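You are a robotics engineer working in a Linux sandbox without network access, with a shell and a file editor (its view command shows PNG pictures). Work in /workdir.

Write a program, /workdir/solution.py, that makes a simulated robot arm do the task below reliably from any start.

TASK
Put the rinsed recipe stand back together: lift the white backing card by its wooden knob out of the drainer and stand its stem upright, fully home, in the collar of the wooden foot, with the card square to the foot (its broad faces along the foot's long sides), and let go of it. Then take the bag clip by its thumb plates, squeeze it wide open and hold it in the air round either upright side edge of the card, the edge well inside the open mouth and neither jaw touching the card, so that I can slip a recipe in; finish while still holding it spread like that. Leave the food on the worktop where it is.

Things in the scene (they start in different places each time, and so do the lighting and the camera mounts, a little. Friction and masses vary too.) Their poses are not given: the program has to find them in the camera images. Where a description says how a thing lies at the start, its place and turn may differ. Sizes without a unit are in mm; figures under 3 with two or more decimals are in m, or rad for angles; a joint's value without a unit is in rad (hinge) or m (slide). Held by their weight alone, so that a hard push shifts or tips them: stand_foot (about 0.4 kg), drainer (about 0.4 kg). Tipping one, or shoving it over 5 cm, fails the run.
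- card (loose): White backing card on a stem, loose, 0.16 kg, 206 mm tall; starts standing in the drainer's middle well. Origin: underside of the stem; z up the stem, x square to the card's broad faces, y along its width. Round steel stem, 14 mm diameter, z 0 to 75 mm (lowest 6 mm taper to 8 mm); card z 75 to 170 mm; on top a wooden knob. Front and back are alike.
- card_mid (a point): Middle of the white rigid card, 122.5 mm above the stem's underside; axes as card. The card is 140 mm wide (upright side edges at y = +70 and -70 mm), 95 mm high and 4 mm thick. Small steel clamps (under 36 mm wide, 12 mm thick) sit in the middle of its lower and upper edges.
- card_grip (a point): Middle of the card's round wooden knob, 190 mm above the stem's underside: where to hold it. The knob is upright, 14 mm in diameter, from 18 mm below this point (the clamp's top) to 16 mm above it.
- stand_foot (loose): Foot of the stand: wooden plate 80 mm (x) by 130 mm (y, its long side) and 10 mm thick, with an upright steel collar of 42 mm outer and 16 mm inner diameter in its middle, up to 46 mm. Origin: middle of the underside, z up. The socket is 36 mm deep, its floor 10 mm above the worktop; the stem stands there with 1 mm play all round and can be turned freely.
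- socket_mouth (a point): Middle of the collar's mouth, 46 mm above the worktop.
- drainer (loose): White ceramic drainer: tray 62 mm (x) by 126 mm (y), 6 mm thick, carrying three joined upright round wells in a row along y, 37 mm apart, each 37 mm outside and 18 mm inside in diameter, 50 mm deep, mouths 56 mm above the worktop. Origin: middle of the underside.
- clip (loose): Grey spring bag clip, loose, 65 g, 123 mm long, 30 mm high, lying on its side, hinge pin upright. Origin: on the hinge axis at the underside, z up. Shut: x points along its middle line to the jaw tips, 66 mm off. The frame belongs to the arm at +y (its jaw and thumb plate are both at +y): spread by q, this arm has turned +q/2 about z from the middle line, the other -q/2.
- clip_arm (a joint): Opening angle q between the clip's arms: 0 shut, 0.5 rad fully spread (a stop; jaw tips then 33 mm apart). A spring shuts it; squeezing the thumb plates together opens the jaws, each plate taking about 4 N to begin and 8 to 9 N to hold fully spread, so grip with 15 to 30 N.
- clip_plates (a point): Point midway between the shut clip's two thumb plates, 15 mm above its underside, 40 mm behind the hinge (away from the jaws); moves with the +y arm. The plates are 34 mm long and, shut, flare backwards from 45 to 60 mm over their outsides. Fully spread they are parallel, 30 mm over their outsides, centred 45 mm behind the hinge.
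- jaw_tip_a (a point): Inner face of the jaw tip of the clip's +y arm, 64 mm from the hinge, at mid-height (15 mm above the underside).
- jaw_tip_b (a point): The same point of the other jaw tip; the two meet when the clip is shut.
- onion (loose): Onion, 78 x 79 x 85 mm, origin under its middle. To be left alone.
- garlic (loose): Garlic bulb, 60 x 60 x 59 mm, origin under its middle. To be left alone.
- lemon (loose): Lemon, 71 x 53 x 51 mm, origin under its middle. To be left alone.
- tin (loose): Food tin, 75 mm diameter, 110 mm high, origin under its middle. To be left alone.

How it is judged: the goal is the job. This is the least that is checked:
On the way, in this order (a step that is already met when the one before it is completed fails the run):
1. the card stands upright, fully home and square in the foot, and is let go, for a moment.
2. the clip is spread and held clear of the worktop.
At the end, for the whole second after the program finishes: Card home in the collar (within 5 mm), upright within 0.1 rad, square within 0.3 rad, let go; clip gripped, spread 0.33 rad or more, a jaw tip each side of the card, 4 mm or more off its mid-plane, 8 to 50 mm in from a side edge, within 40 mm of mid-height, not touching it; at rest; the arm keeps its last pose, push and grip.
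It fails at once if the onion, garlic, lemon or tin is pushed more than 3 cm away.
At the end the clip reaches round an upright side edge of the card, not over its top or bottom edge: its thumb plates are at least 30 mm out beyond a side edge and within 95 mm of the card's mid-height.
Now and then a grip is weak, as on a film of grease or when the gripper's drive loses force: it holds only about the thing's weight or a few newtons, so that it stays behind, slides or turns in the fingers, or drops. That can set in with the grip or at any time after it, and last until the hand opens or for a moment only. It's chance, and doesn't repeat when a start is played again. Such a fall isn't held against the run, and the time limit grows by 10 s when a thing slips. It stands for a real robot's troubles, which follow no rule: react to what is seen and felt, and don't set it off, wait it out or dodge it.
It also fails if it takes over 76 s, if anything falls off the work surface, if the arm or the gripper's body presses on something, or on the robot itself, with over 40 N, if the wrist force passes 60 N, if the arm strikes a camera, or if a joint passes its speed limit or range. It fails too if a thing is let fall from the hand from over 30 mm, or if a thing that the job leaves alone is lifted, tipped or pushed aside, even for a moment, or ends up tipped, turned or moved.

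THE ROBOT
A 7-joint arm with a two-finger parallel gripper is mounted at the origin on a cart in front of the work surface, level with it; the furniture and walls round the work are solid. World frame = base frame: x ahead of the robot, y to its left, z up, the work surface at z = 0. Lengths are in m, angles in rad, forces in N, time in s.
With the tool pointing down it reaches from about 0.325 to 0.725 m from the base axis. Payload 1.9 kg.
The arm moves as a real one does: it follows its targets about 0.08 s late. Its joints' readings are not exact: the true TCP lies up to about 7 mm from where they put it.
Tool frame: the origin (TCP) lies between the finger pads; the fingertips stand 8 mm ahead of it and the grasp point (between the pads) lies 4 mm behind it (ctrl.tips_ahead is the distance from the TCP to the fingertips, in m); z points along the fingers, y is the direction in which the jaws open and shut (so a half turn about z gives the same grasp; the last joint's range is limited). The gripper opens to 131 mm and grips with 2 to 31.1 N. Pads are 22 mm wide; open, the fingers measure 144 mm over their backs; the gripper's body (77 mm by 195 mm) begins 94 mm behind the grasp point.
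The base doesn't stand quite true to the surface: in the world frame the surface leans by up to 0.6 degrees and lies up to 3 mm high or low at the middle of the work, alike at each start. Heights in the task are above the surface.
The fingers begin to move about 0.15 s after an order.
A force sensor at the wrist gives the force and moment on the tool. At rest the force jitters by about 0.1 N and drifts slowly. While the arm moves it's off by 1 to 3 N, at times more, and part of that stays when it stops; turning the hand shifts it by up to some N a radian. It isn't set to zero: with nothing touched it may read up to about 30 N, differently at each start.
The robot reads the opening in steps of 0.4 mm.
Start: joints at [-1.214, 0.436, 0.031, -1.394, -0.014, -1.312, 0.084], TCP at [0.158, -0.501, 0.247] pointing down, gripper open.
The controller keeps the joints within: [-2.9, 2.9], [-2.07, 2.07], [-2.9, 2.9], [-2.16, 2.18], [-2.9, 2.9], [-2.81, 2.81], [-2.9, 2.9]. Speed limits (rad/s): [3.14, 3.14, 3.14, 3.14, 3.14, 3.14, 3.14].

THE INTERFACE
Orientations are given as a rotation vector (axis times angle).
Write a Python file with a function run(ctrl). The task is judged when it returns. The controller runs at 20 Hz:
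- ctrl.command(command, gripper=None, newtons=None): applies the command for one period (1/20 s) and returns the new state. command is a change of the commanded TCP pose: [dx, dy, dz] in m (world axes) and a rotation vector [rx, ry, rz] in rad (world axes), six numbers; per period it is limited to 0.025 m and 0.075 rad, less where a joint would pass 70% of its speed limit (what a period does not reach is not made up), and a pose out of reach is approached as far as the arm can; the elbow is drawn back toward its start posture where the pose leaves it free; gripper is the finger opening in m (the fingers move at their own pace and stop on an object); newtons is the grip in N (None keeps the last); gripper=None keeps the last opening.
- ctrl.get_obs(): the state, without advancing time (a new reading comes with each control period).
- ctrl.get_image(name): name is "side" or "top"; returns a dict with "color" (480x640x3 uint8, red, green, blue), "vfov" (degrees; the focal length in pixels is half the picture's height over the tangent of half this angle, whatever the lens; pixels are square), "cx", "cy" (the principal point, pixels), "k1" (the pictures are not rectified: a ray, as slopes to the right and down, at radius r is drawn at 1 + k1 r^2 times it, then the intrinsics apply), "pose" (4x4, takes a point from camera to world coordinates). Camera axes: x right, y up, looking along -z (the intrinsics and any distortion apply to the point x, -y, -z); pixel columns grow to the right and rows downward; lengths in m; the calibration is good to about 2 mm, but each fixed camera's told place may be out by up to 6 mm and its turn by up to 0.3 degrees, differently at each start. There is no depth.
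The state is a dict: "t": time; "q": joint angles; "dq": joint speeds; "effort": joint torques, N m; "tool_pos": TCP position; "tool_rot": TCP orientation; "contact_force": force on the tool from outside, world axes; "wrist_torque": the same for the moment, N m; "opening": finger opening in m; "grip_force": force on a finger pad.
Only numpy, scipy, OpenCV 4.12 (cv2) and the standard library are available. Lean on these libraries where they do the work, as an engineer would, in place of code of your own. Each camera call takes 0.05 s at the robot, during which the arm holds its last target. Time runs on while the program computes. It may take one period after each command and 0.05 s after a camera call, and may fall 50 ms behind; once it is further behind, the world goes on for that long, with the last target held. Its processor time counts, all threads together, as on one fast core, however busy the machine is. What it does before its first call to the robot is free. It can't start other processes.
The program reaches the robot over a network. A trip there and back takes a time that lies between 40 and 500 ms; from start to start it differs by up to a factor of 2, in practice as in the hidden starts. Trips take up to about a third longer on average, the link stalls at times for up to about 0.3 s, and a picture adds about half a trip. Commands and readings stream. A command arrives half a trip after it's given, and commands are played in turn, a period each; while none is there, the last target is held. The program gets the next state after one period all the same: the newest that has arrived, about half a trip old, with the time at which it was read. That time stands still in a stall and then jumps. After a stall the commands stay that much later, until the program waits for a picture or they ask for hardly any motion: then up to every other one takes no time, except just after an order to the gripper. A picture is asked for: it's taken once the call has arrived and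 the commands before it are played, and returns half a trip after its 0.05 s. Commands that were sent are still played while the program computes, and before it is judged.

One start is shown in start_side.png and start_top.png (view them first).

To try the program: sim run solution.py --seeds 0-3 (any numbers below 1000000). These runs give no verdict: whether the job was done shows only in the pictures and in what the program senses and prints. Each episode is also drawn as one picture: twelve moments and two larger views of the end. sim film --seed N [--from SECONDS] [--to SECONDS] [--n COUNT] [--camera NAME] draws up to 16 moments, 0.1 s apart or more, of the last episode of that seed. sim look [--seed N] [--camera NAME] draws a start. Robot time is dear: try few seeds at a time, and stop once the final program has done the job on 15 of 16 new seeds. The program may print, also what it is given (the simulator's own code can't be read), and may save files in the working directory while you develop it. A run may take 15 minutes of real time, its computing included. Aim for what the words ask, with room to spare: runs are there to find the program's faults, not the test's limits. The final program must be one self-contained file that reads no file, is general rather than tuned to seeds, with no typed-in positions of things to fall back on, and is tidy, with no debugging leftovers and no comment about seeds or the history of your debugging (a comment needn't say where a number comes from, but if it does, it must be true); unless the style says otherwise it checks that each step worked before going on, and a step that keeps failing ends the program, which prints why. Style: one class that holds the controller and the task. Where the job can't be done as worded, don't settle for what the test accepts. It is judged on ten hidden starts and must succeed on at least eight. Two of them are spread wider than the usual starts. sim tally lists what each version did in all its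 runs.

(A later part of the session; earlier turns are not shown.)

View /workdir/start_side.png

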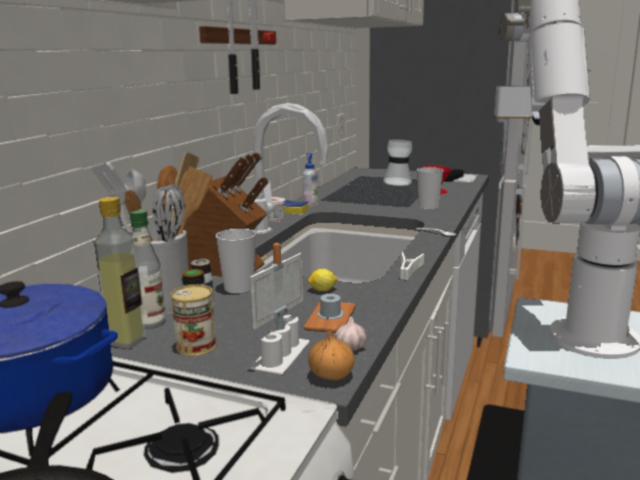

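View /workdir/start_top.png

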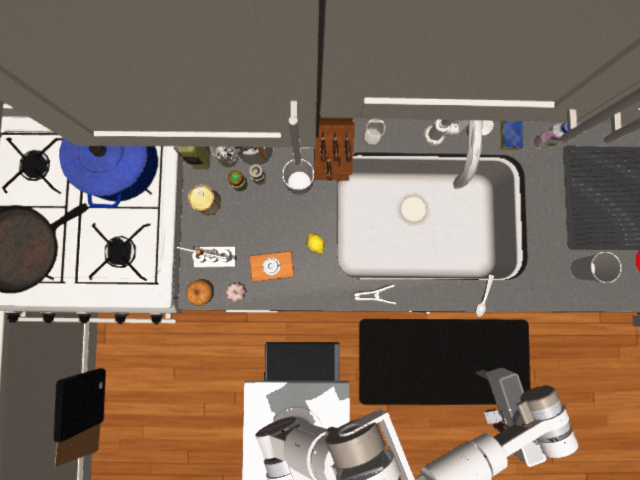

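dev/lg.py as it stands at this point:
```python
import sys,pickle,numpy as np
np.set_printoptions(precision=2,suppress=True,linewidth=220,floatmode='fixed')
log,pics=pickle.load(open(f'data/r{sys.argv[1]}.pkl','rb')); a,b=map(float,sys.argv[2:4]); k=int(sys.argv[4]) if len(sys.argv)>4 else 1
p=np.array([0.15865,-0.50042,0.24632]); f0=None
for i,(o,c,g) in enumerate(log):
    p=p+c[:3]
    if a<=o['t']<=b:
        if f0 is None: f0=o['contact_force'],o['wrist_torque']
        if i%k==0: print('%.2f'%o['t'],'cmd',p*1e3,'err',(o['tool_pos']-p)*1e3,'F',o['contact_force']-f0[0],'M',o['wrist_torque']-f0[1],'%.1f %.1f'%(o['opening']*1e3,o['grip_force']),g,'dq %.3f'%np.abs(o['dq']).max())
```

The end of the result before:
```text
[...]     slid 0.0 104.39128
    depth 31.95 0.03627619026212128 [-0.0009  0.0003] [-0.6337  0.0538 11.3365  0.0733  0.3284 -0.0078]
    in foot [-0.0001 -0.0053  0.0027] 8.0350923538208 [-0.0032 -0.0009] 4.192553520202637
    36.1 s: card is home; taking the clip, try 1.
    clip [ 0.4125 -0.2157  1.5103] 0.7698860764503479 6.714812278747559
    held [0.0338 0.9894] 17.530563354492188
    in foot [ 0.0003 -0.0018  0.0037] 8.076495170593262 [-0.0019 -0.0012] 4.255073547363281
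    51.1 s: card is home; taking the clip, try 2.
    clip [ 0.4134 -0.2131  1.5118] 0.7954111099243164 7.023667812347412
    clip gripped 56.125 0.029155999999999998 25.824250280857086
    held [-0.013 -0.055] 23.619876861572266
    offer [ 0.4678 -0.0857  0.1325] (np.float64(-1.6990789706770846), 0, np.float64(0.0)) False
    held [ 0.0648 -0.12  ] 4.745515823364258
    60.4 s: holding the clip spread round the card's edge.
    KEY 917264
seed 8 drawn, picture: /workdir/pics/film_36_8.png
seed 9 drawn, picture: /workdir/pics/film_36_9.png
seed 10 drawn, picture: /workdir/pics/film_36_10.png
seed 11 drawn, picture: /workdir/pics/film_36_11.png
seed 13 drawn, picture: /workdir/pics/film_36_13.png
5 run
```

```bash
cd /workdir; python3 dev/lg.py 13 10.4 12.6 1 | cut -c1-170; python3 dev/lg.py 11 28.4 29.6 1 | cut -c1-170; python3 dev/lg.py 8 41.6 43 2 | cut -c1-170; sim film --seed 11 --from 28.4 --to 30 --n 12; sim film --seed 9 --from 26.3 --to 27.9 --n 12
```

View /workdir/pics/film_36_11.png

View /workdir/pics/film_36_9.png

```text
10.42 cmd [579.49 225.25 194.94] err [-1.13 -0.40  0.17] F [0.00 0.00 0.00] M [0.00 0.00 0.00] 13.4 15.0 None dq 0.058
10.47 cmd [579.49 225.25 194.94] err [-1.13 -0.39  0.18] F [-0.18  0.14 -0.29] M [-0.00 -0.02  0.01] 13.4 15.0 None dq 0.057
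10.53 cmd [579.49 225.25 194.94] err [-1.13 -0.39  0.18] F [-0.25 -0.09 -0.15] M [ 0.01 -0.01 -0.01] 13.4 15.0 None dq 0.060
10.57 cmd [579.53 225.29 195.38] err [-1.17 -0.43 -0.25] F [-0.26  0.28 -0.31] M [ 0.00 -0.01  0.01] 13.8 8.2 None dq 0.056
10.62 cmd [579.62 225.39 196.44] err [-1.25 -0.51 -1.32] F [-0.24  0.04 -0.24] M [ 0.00 -0.01  0.02] 13.8 6.9 None dq 0.054
10.67 cmd [579.70 225.49 197.50] err [-1.33 -0.60 -2.38] F [ 0.18 -0.12 -0.43] M [ 0.01 -0.01 -0.00] 13.8 6.8 None dq 0.054
10.72 cmd [579.74 225.54 197.94] err [-1.37 -0.64 -2.82] F [ 0.20 -0.01 -0.70] M [ 0.01 -0.01  0.01] 13.8 6.8 None dq 0.054
10.78 cmd [579.74 225.54 198.88] err [-1.37 -0.65 -3.76] F [ 0.03  0.07 -0.54] M [ 0.01 -0.02 -0.01] 13.8 6.8 None dq 0.053
10.82 cmd [579.74 225.54 198.88] err [-1.30 -0.58 -3.74] F [ 0.11  0.21 -0.99] M [-0.01 -0.02  0.00] 13.8 6.8 None dq 0.048
10.87 cmd [579.74 225.54 198.88] err [-1.32 -0.53 -3.57] F [-0.16 -0.00 -1.14] M [-0.01 -0.03  0.00] 13.8 6.8 None dq 0.063
10.88 cmd [579.74 225.54 198.88] err [-1.37 -0.54 -3.39] F [-0.10  0.25 -1.54] M [ 0.00 -0.03 -0.00] 13.8 6.8 None dq 0.070
10.97 cmd [579.74 225.54 198.88] err [-1.10 -0.33 -1.65] F [ 0.21  0.65 -1.26] M [ 0.00 -0.02 -0.00] 13.8 6.8 None dq 0.065
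11.02 cmd [579.74 225.54 198.88] err [-0.98 -0.18 -0.71] F [-0.20  0.42 -1.65] M [ 0.02 -0.03 -0.01] 13.8 6.8 None dq 0.049
11.07 cmd [579.74 225.54 198.88] err [-1.01 -0.17 -0.11] F [-0.25  0.40 -1.43] M [ 0.03 -0.03 -0.01] 13.8 6.8 None dq 0.044
11.12 cmd [579.74 225.54 198.88] err [-1.00 -0.24  0.20] F [-0.27  0.23 -1.55] M [ 0.01 -0.02 -0.01] 13.8 6.8 None dq 0.044
11.17 cmd [579.74 225.54 198.88] err [-1.04 -0.31  0.23] F [-0.27  0.18 -1.38] M [ 0.01 -0.03 -0.01] 13.8 6.8 None dq 0.044
11.22 cmd [579.74 225.54 198.62] err [-1.05 -0.33  0.50] F [-0.20  0.33 -1.07] M [ 0.02 -0.02  0.00] 13.8 6.8 None dq 0.042
11.27 cmd [579.74 225.54 197.90] err [-1.07 -0.34  1.22] F [-0.21  0.15 -1.19] M [ 0.02 -0.02 -0.00] 13.8 6.8 None dq 0.041
11.32 cmd [579.74 225.54 196.91] err [-1.07 -0.33  2.20] F [-0.28  0.19 -1.23] M [ 0.03 -0.03 -0.00] 13.8 6.8 None dq 0.042
11.37 cmd [579.74 225.54 195.93] err [-1.08 -0.34  3.19] F [-0.23  0.48 -0.99] M [ 0.03 -0.03 -0.01] 13.8 6.8 None dq 0.043
11.41 cmd [579.74 225.54 195.21] err [-1.08 -0.35  3.91] F [-0.23  0.34 -0.90] M [ 0.03 -0.03 -0.00] 13.8 6.8 None dq 0.040
11.47 cmd [579.74 225.54 194.94] err [-1.09 -0.36  4.16] F [-0.39  0.47 -0.58] M [ 0.03 -0.02 -0.00] 13.8 6.8 None dq 0.041
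11.52 cmd [579.74 225.54 194.94] err [-1.13 -0.47  4.13] F [-0.51  0.21 -0.21] M [ 0.01 -0.02 -0.01] 13.8 6.8 None dq 0.042
11.57 cmd [579.74 225.54 194.94] err [-0.84 -0.41  3.88] F [-0.90  0.16 -0.40] M [0.03 0.00 0.00] 13.8 6.8 None dq 0.050
11.62 cmd [579.74 225.54 194.94] err [-0.44 -0.18  3.19] F [-0.20  0.30 -0.16] M [ 0.04 -0.02 -0.01] 13.8 6.8 None dq 0.048
11.67 cmd [579.74 225.54 194.94] err [-0.62 -0.20  2.04] F [-0.08 -0.39 -0.47] M [ 0.02 -0.01 -0.00] 13.8 6.8 None dq 0.041
11.72 cmd [579.74 225.54 194.94] err [-0.89 -0.27  0.93] F [-0.19  0.32  0.07] M [ 0.02 -0.02 -0.00] 13.8 6.8 None dq 0.035
11.77 cmd [579.74 225.54 194.94] err [-1.03 -0.35  0.34] F [-0.18  0.06 -0.33] M [ 0.03 -0.02  0.00] 13.8 6.8 None dq 0.037
11.82 cmd [579.74 225.54 194.94] err [-1.02 -0.40  0.27] F [-0.08 -0.28 -0.29] M [ 0.03 -0.02  0.00] 13.8 6.8 0.06 dq 0.033
11.88 cmd [579.74 225.54 194.94] err [-1.17 -0.48  0.22] F [-0.01  0.05  0.03] M [ 0.00 -0.02  0.00] 13.8 6.8 None dq 0.031
11.92 cmd [579.74 225.54 194.94] err [-1.31 -0.52  0.11] F [ 0.09 -0.13 -0.12] M [ 0.02 -0.03  0.01] 13.8 6.8 None dq 0.033
11.97 cmd [579.74 225.54 194.94] err [-1.46 -0.56 -0.03] F [ 0.11 -0.26 -0.22] M [ 0.01 -0.03  0.02] 13.8 6.8 None dq 0.034
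12.01 cmd [579.74 225.54 194.94] err [-1.44 -0.55 -0.07] F [ 0.05  0.12 -0.49] M [ 0.01 -0.04  0.01] 13.8 6.8 None dq 0.031
12.07 cmd [579.74 225.54 194.94] err [-1.42 -0.54 -0.06] F [ 0.08 -0.25 -0.33] M [ 0.01 -0.03  0.01] 13.8 6.8 None dq 0.032
12.12 cmd [579.74 225.54 194.94] err [-1.39 -0.50 -0.06] F [ 0.37  0.05 -0.34] M [ 0.01 -0.03 -0.00] 13.8 6.8 None dq 0.028
12.17 cmd [579.74 225.54 194.94] err [-1.39 -0.45 -0.09] F [ 0.21  0.14 -0.79] M [ 0.02 -0.02  0.01] 15.4 0.0 None dq 0.028
12.21 cmd [579.74 225.54 194.94] err [-1.44 -0.38 -0.19] F [-0.15  0.07 -0.68] M [ 0.02 -0.02  0.00] 20.9 0.0 None dq 0.028
12.27 cmd [579.74 225.54 194.94] err [-1.43 -0.34 -0.21] F [ 0.05 -0.14 -0.89] M [ 0.02 -0.00  0.00] 31.9 0.0 None dq 0.029
12.31 cmd [579.74 225.54 194.94] err [-1.36 -0.34 -0.13] F [-0.40  0.32 -0.39] M [ 0.03 -0.02  0.01] 40.6 0.0 None dq 0.031
12.36 cmd [579.74 225.54 194.94] err [-1.28 -0.37 -0.02] F [-0.14  0.25 -0.77] M [ 0.02 -0.01 -0.01] 50.8 0.0 None dq 0.030
12.42 cmd [579.74 225.54 194.94] err [-1.23 -0.38  0.04] F [-0.23  0.44 -0.61] M [ 0.02 -0.01  0.01] 57.5 0.0 None dq 0.027
12.46 cmd [579.74 225.54 194.94] err [-1.21 -0.37  0.07] F [-0.11  0.61 -0.76] M [ 0.02 -0.00 -0.01] 59.1 0.0 None dq 0.027
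12.52 cmd [579.74 225.54 194.94] err [-1.20 -0.36  0.08] F [-0.18  0.22 -0.83] M [ 0.02 -0.01 -0.02] 59.5 0.0 None dq 0.025
12.57 cmd [579.74 225.54 194.94] err [-1.18 -0.36  0.11] F [-0.43  0.23 -1.16] M [ 0.02 -0.01 -0.01] 59.9 0.0 None dq 0.025
28.40 cmd [ 466.23 -158.16  136.44] err [ -9.94 -31.51   0.23] F [0.00 0.00 0.00] M [0.00 0.00 0.00] 29.2 26.0 None dq 0.610
28.44 cmd [ 469.58 -146.70  136.59] err [-10.61 -33.81   0.22] F [ 0.96  1.48 -1.22] M [-0.02  0.01  0.00] 29.2 26.0 None dq 0.623
28.50 cmd [ 472.94 -135.14  136.74] err [-10.19 -32.31   0.27] F [1.26 1.47 0.44] M [ 0.01 -0.01 -0.01] 29.2 26.0 None dq 0.640
28.55 cmd [ 476.33 -123.55  136.89] err [-10.33 -32.63   0.30] F [-0.25  1.59 -0.21] M [ 0.01 -0.01  0.00] 29.2 26.0 None dq 0.650
28.59 cmd [ 479.71 -111.96  137.05] err [-11.02 -34.81   0.31] F [-0.27  0.65  0.92] M [ 0.00  0.00 -0.00] 29.2 26.0 0.0 dq 0.656
28.65 cmd [ 483.07 -100.41  137.20] err [-10.44 -33.01   0.37] F [ 0.30  1.04 -0.11] M [0.06 0.01 0.00] 46.5 1.6 None dq 0.692
28.69 cmd [ 483.07 -100.41  137.20] err [ -7.55 -23.25   0.46] F [1.06 0.39 0.33] M [ 0.03 -0.01  0.01] 56.3 2.4 None dq 0.699
28.75 cmd [ 483.07 -100.41  137.20] err [-4.11 -9.03  0.35] F [ 0.79  1.03 -0.62] M [ 0.14 -0.02 -0.02] 56.3 2.0 None dq 0.517
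28.79 cmd [ 483.07 -100.41  137.20] err [-1.41  0.43  0.50] F [0.58 2.95 0.14] M [ 0.28 -0.06 -0.00] 55.9 1.8 None dq 0.281
28.85 cmd [ 483.07 -100.41  137.20] err [0.18 4.24 0.91] F [1.29 2.24 0.61] M [ 0.21 -0.06 -0.01] 45.7 0.0 None dq 0.079
28.89 cmd [ 483.07 -100.41  137.20] err [-0.63  1.03  1.20] F [ 0.35 -0.18  1.85] M [ 0.02 -0.01  0.00] 28.0 0.0 None dq 0.087
28.95 cmd [ 483.07 -100.41  137.20] err [-1.56 -1.54  1.12] F [ 0.51 -0.15  0.79] M [-0.01  0.01  0.01] 8.7 0.0 None dq 0.013
29.00 cmd [ 483.07 -100.41  137.20] err [-1.33 -0.82  0.84] F [0.68 0.71 1.32] M [ 0.07 -0.01 -0.00] 3.2 0.0 0.06 dq 0.017
29.04 cmd [ 483.07 -100.41  137.20] err [-1.23 -0.66  0.69] F [0.89 1.10 0.56] M [ 0.07 -0.01  0.00] 1.2 0.0 None dq 0.008
29.09 cmd [ 483.07 -100.41  137.20] err [-1.40 -1.34  0.62] F [0.41 0.69 1.21] M [ 0.02  0.00 -0.00] 0.4 0.0 None dq 0.016
29.15 cmd [ 483.07 -100.41  137.20] err [-1.37 -1.38  0.49] F [0.45 0.79 0.97] M [0.03 0.00 0.01] 0.4 0.0 None dq 0.010
29.19 cmd [ 483.07 -100.41  137.20] err [-1.30 -0.98  0.38] F [0.44 0.76 1.07] M [ 0.05 -0.01 -0.01] 2.0 0.0 None dq 0.011
29.25 cmd [ 483.07 -100.41  137.20] err [-1.31 -1.07  0.32] F [0.66 0.61 0.90] M [ 0.03 -0.01  0.00] 10.6 0.0 None dq 0.008
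29.30 cmd [ 483.07 -100.41  137.20] err [-1.36 -1.27  0.29] F [0.46 0.71 0.81] M [ 0.03 -0.01 -0.01] 20.5 0.0 None dq 0.002
29.35 cmd [ 483.07 -100.41  137.20] err [-1.28 -1.01  0.25] F [0.52 0.68 0.83] M [ 0.05 -0.02 -0.00] 30.7 0.0 None dq 0.009
29.39 cmd [ 483.07 -100.41  137.20] err [-1.23 -0.86  0.21] F [0.42 0.42 0.95] M [ 0.05 -0.01 -0.00] 39.8 0.0 None dq 0.005
29.45 cmd [ 483.07 -100.41  137.20] err [-1.27 -1.09  0.21] F [0.67 0.56 1.06] M [ 0.02 -0.00 -0.00] 52.0 0.0 None dq 0.004
29.49 cmd [ 483.07 -100.41  137.20] err [-1.26 -1.05  0.20] F [0.32 0.41 1.30] M [ 0.03 -0.00  0.00] 56.7 0.0 None dq 0.004
29.55 cmd [ 483.07 -100.41  137.20] err [-1.16 -0.70  0.16] F [0.77 0.50 1.56] M [ 0.04 -0.01 -0.01] 59.1 0.0 None dq 0.008
29.59 cmd [ 483.07 -100.41  137.20] err [-1.14 -0.57  0.16] F [0.65 0.48 1.13] M [ 0.04 -0.02 -0.01] 59.5 0.0 None dq 0.004
41.62 cmd [584.22  37.46 140.48] err [-16.53 -18.70  -1.95] F [0.00 0.00 0.00] M [0.00 0.00 0.00] 29.6 25.5 None dq 0.311
41.72 cmd [585.47  39.10 140.52] err [-10.37 -10.45  -1.92] F [-1.04 -0.01 -0.67] M [0.01 0.00 0.01] 29.6 25.5 None dq 0.244
41.82 cmd [585.29  40.08 140.52] err [-4.84 -5.09 -1.27] F [-0.82 -0.42 -1.02] M [-0.00 -0.00  0.01] 29.6 25.5 0.0 dq 0.165
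41.92 cmd [584.79  42.97 140.52] err [-1.37 -4.68 -0.68] F [-0.89 -0.63 -0.97] M [ 0.00 -0.01  0.01] 29.6 25.5 None dq 0.067
42.02 cmd [584.42  45.06 140.52] err [-0.32 -5.97 -0.26] F [-0.73 -0.48 -1.16] M [-0.03  0.02  0.01] 39.4 4.9 None dq 0.031
42.12 cmd [584.42  45.06 140.52] err [-0.56 -5.19 -0.04] F [-1.52 -0.66 -0.85] M [-0.03  0.01  0.01] 44.1 4.9 None dq 0.052
42.21 cmd [584.42  45.06 140.52] err [-1.06 -1.90 -0.09] F [-1.17 -0.14 -0.82] M [-0.03  0.02 -0.00] 44.9 5.0 None dq 0.079
42.32 cmd [584.52  44.49 140.52] err [-1.41  1.34 -0.09] F [-0.77 -0.11 -1.30] M [0.02 0.02 0.01] 44.9 5.0 None dq 0.034
42.42 cmd [585.10  41.16 140.52] err [-2.12  2.91  0.09] F [-1.06 -0.82 -0.86] M [-0.05  0.02 -0.01] 45.3 5.0 None dq 0.027
42.52 cmd [585.47  39.10 140.52] err [-2.38  5.42  0.24] F [-1.03 -0.51 -0.88] M [0.00 0.03 0.01] 45.3 5.0 None dq 0.023
42.62 cmd [584.22  37.46 140.48] err [-0.60  6.40  0.65] F [-1.22 -0.29 -1.10] M [-0.01  0.02 -0.00] 45.3 5.0 None dq 0.058
42.71 cmd [580.51  32.61 140.38] err [3.83 8.07 0.65] F [-0.47 -0.56  0.04] M [-0.01  0.01 -0.00] 45.3 5.0 None dq 0.048
42.81 cmd [574.44  24.67 140.20] err [ 9.86 13.30  0.59] F [-1.69 -0.50 -0.82] M [-0.03  0.04  0.01] 45.3 5.0 None dq 0.034
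42.92 cmd [566.19  13.89 139.96] err [16.04 22.97  0.06] F [-0.71  0.44 -1.44] M [ 0.02 -0.00  0.01] 45.3 5.0 None dq 0.135
picture: /workdir/pics/part_1_11.png
picture: /workdir/pics/part_2_9.png
```

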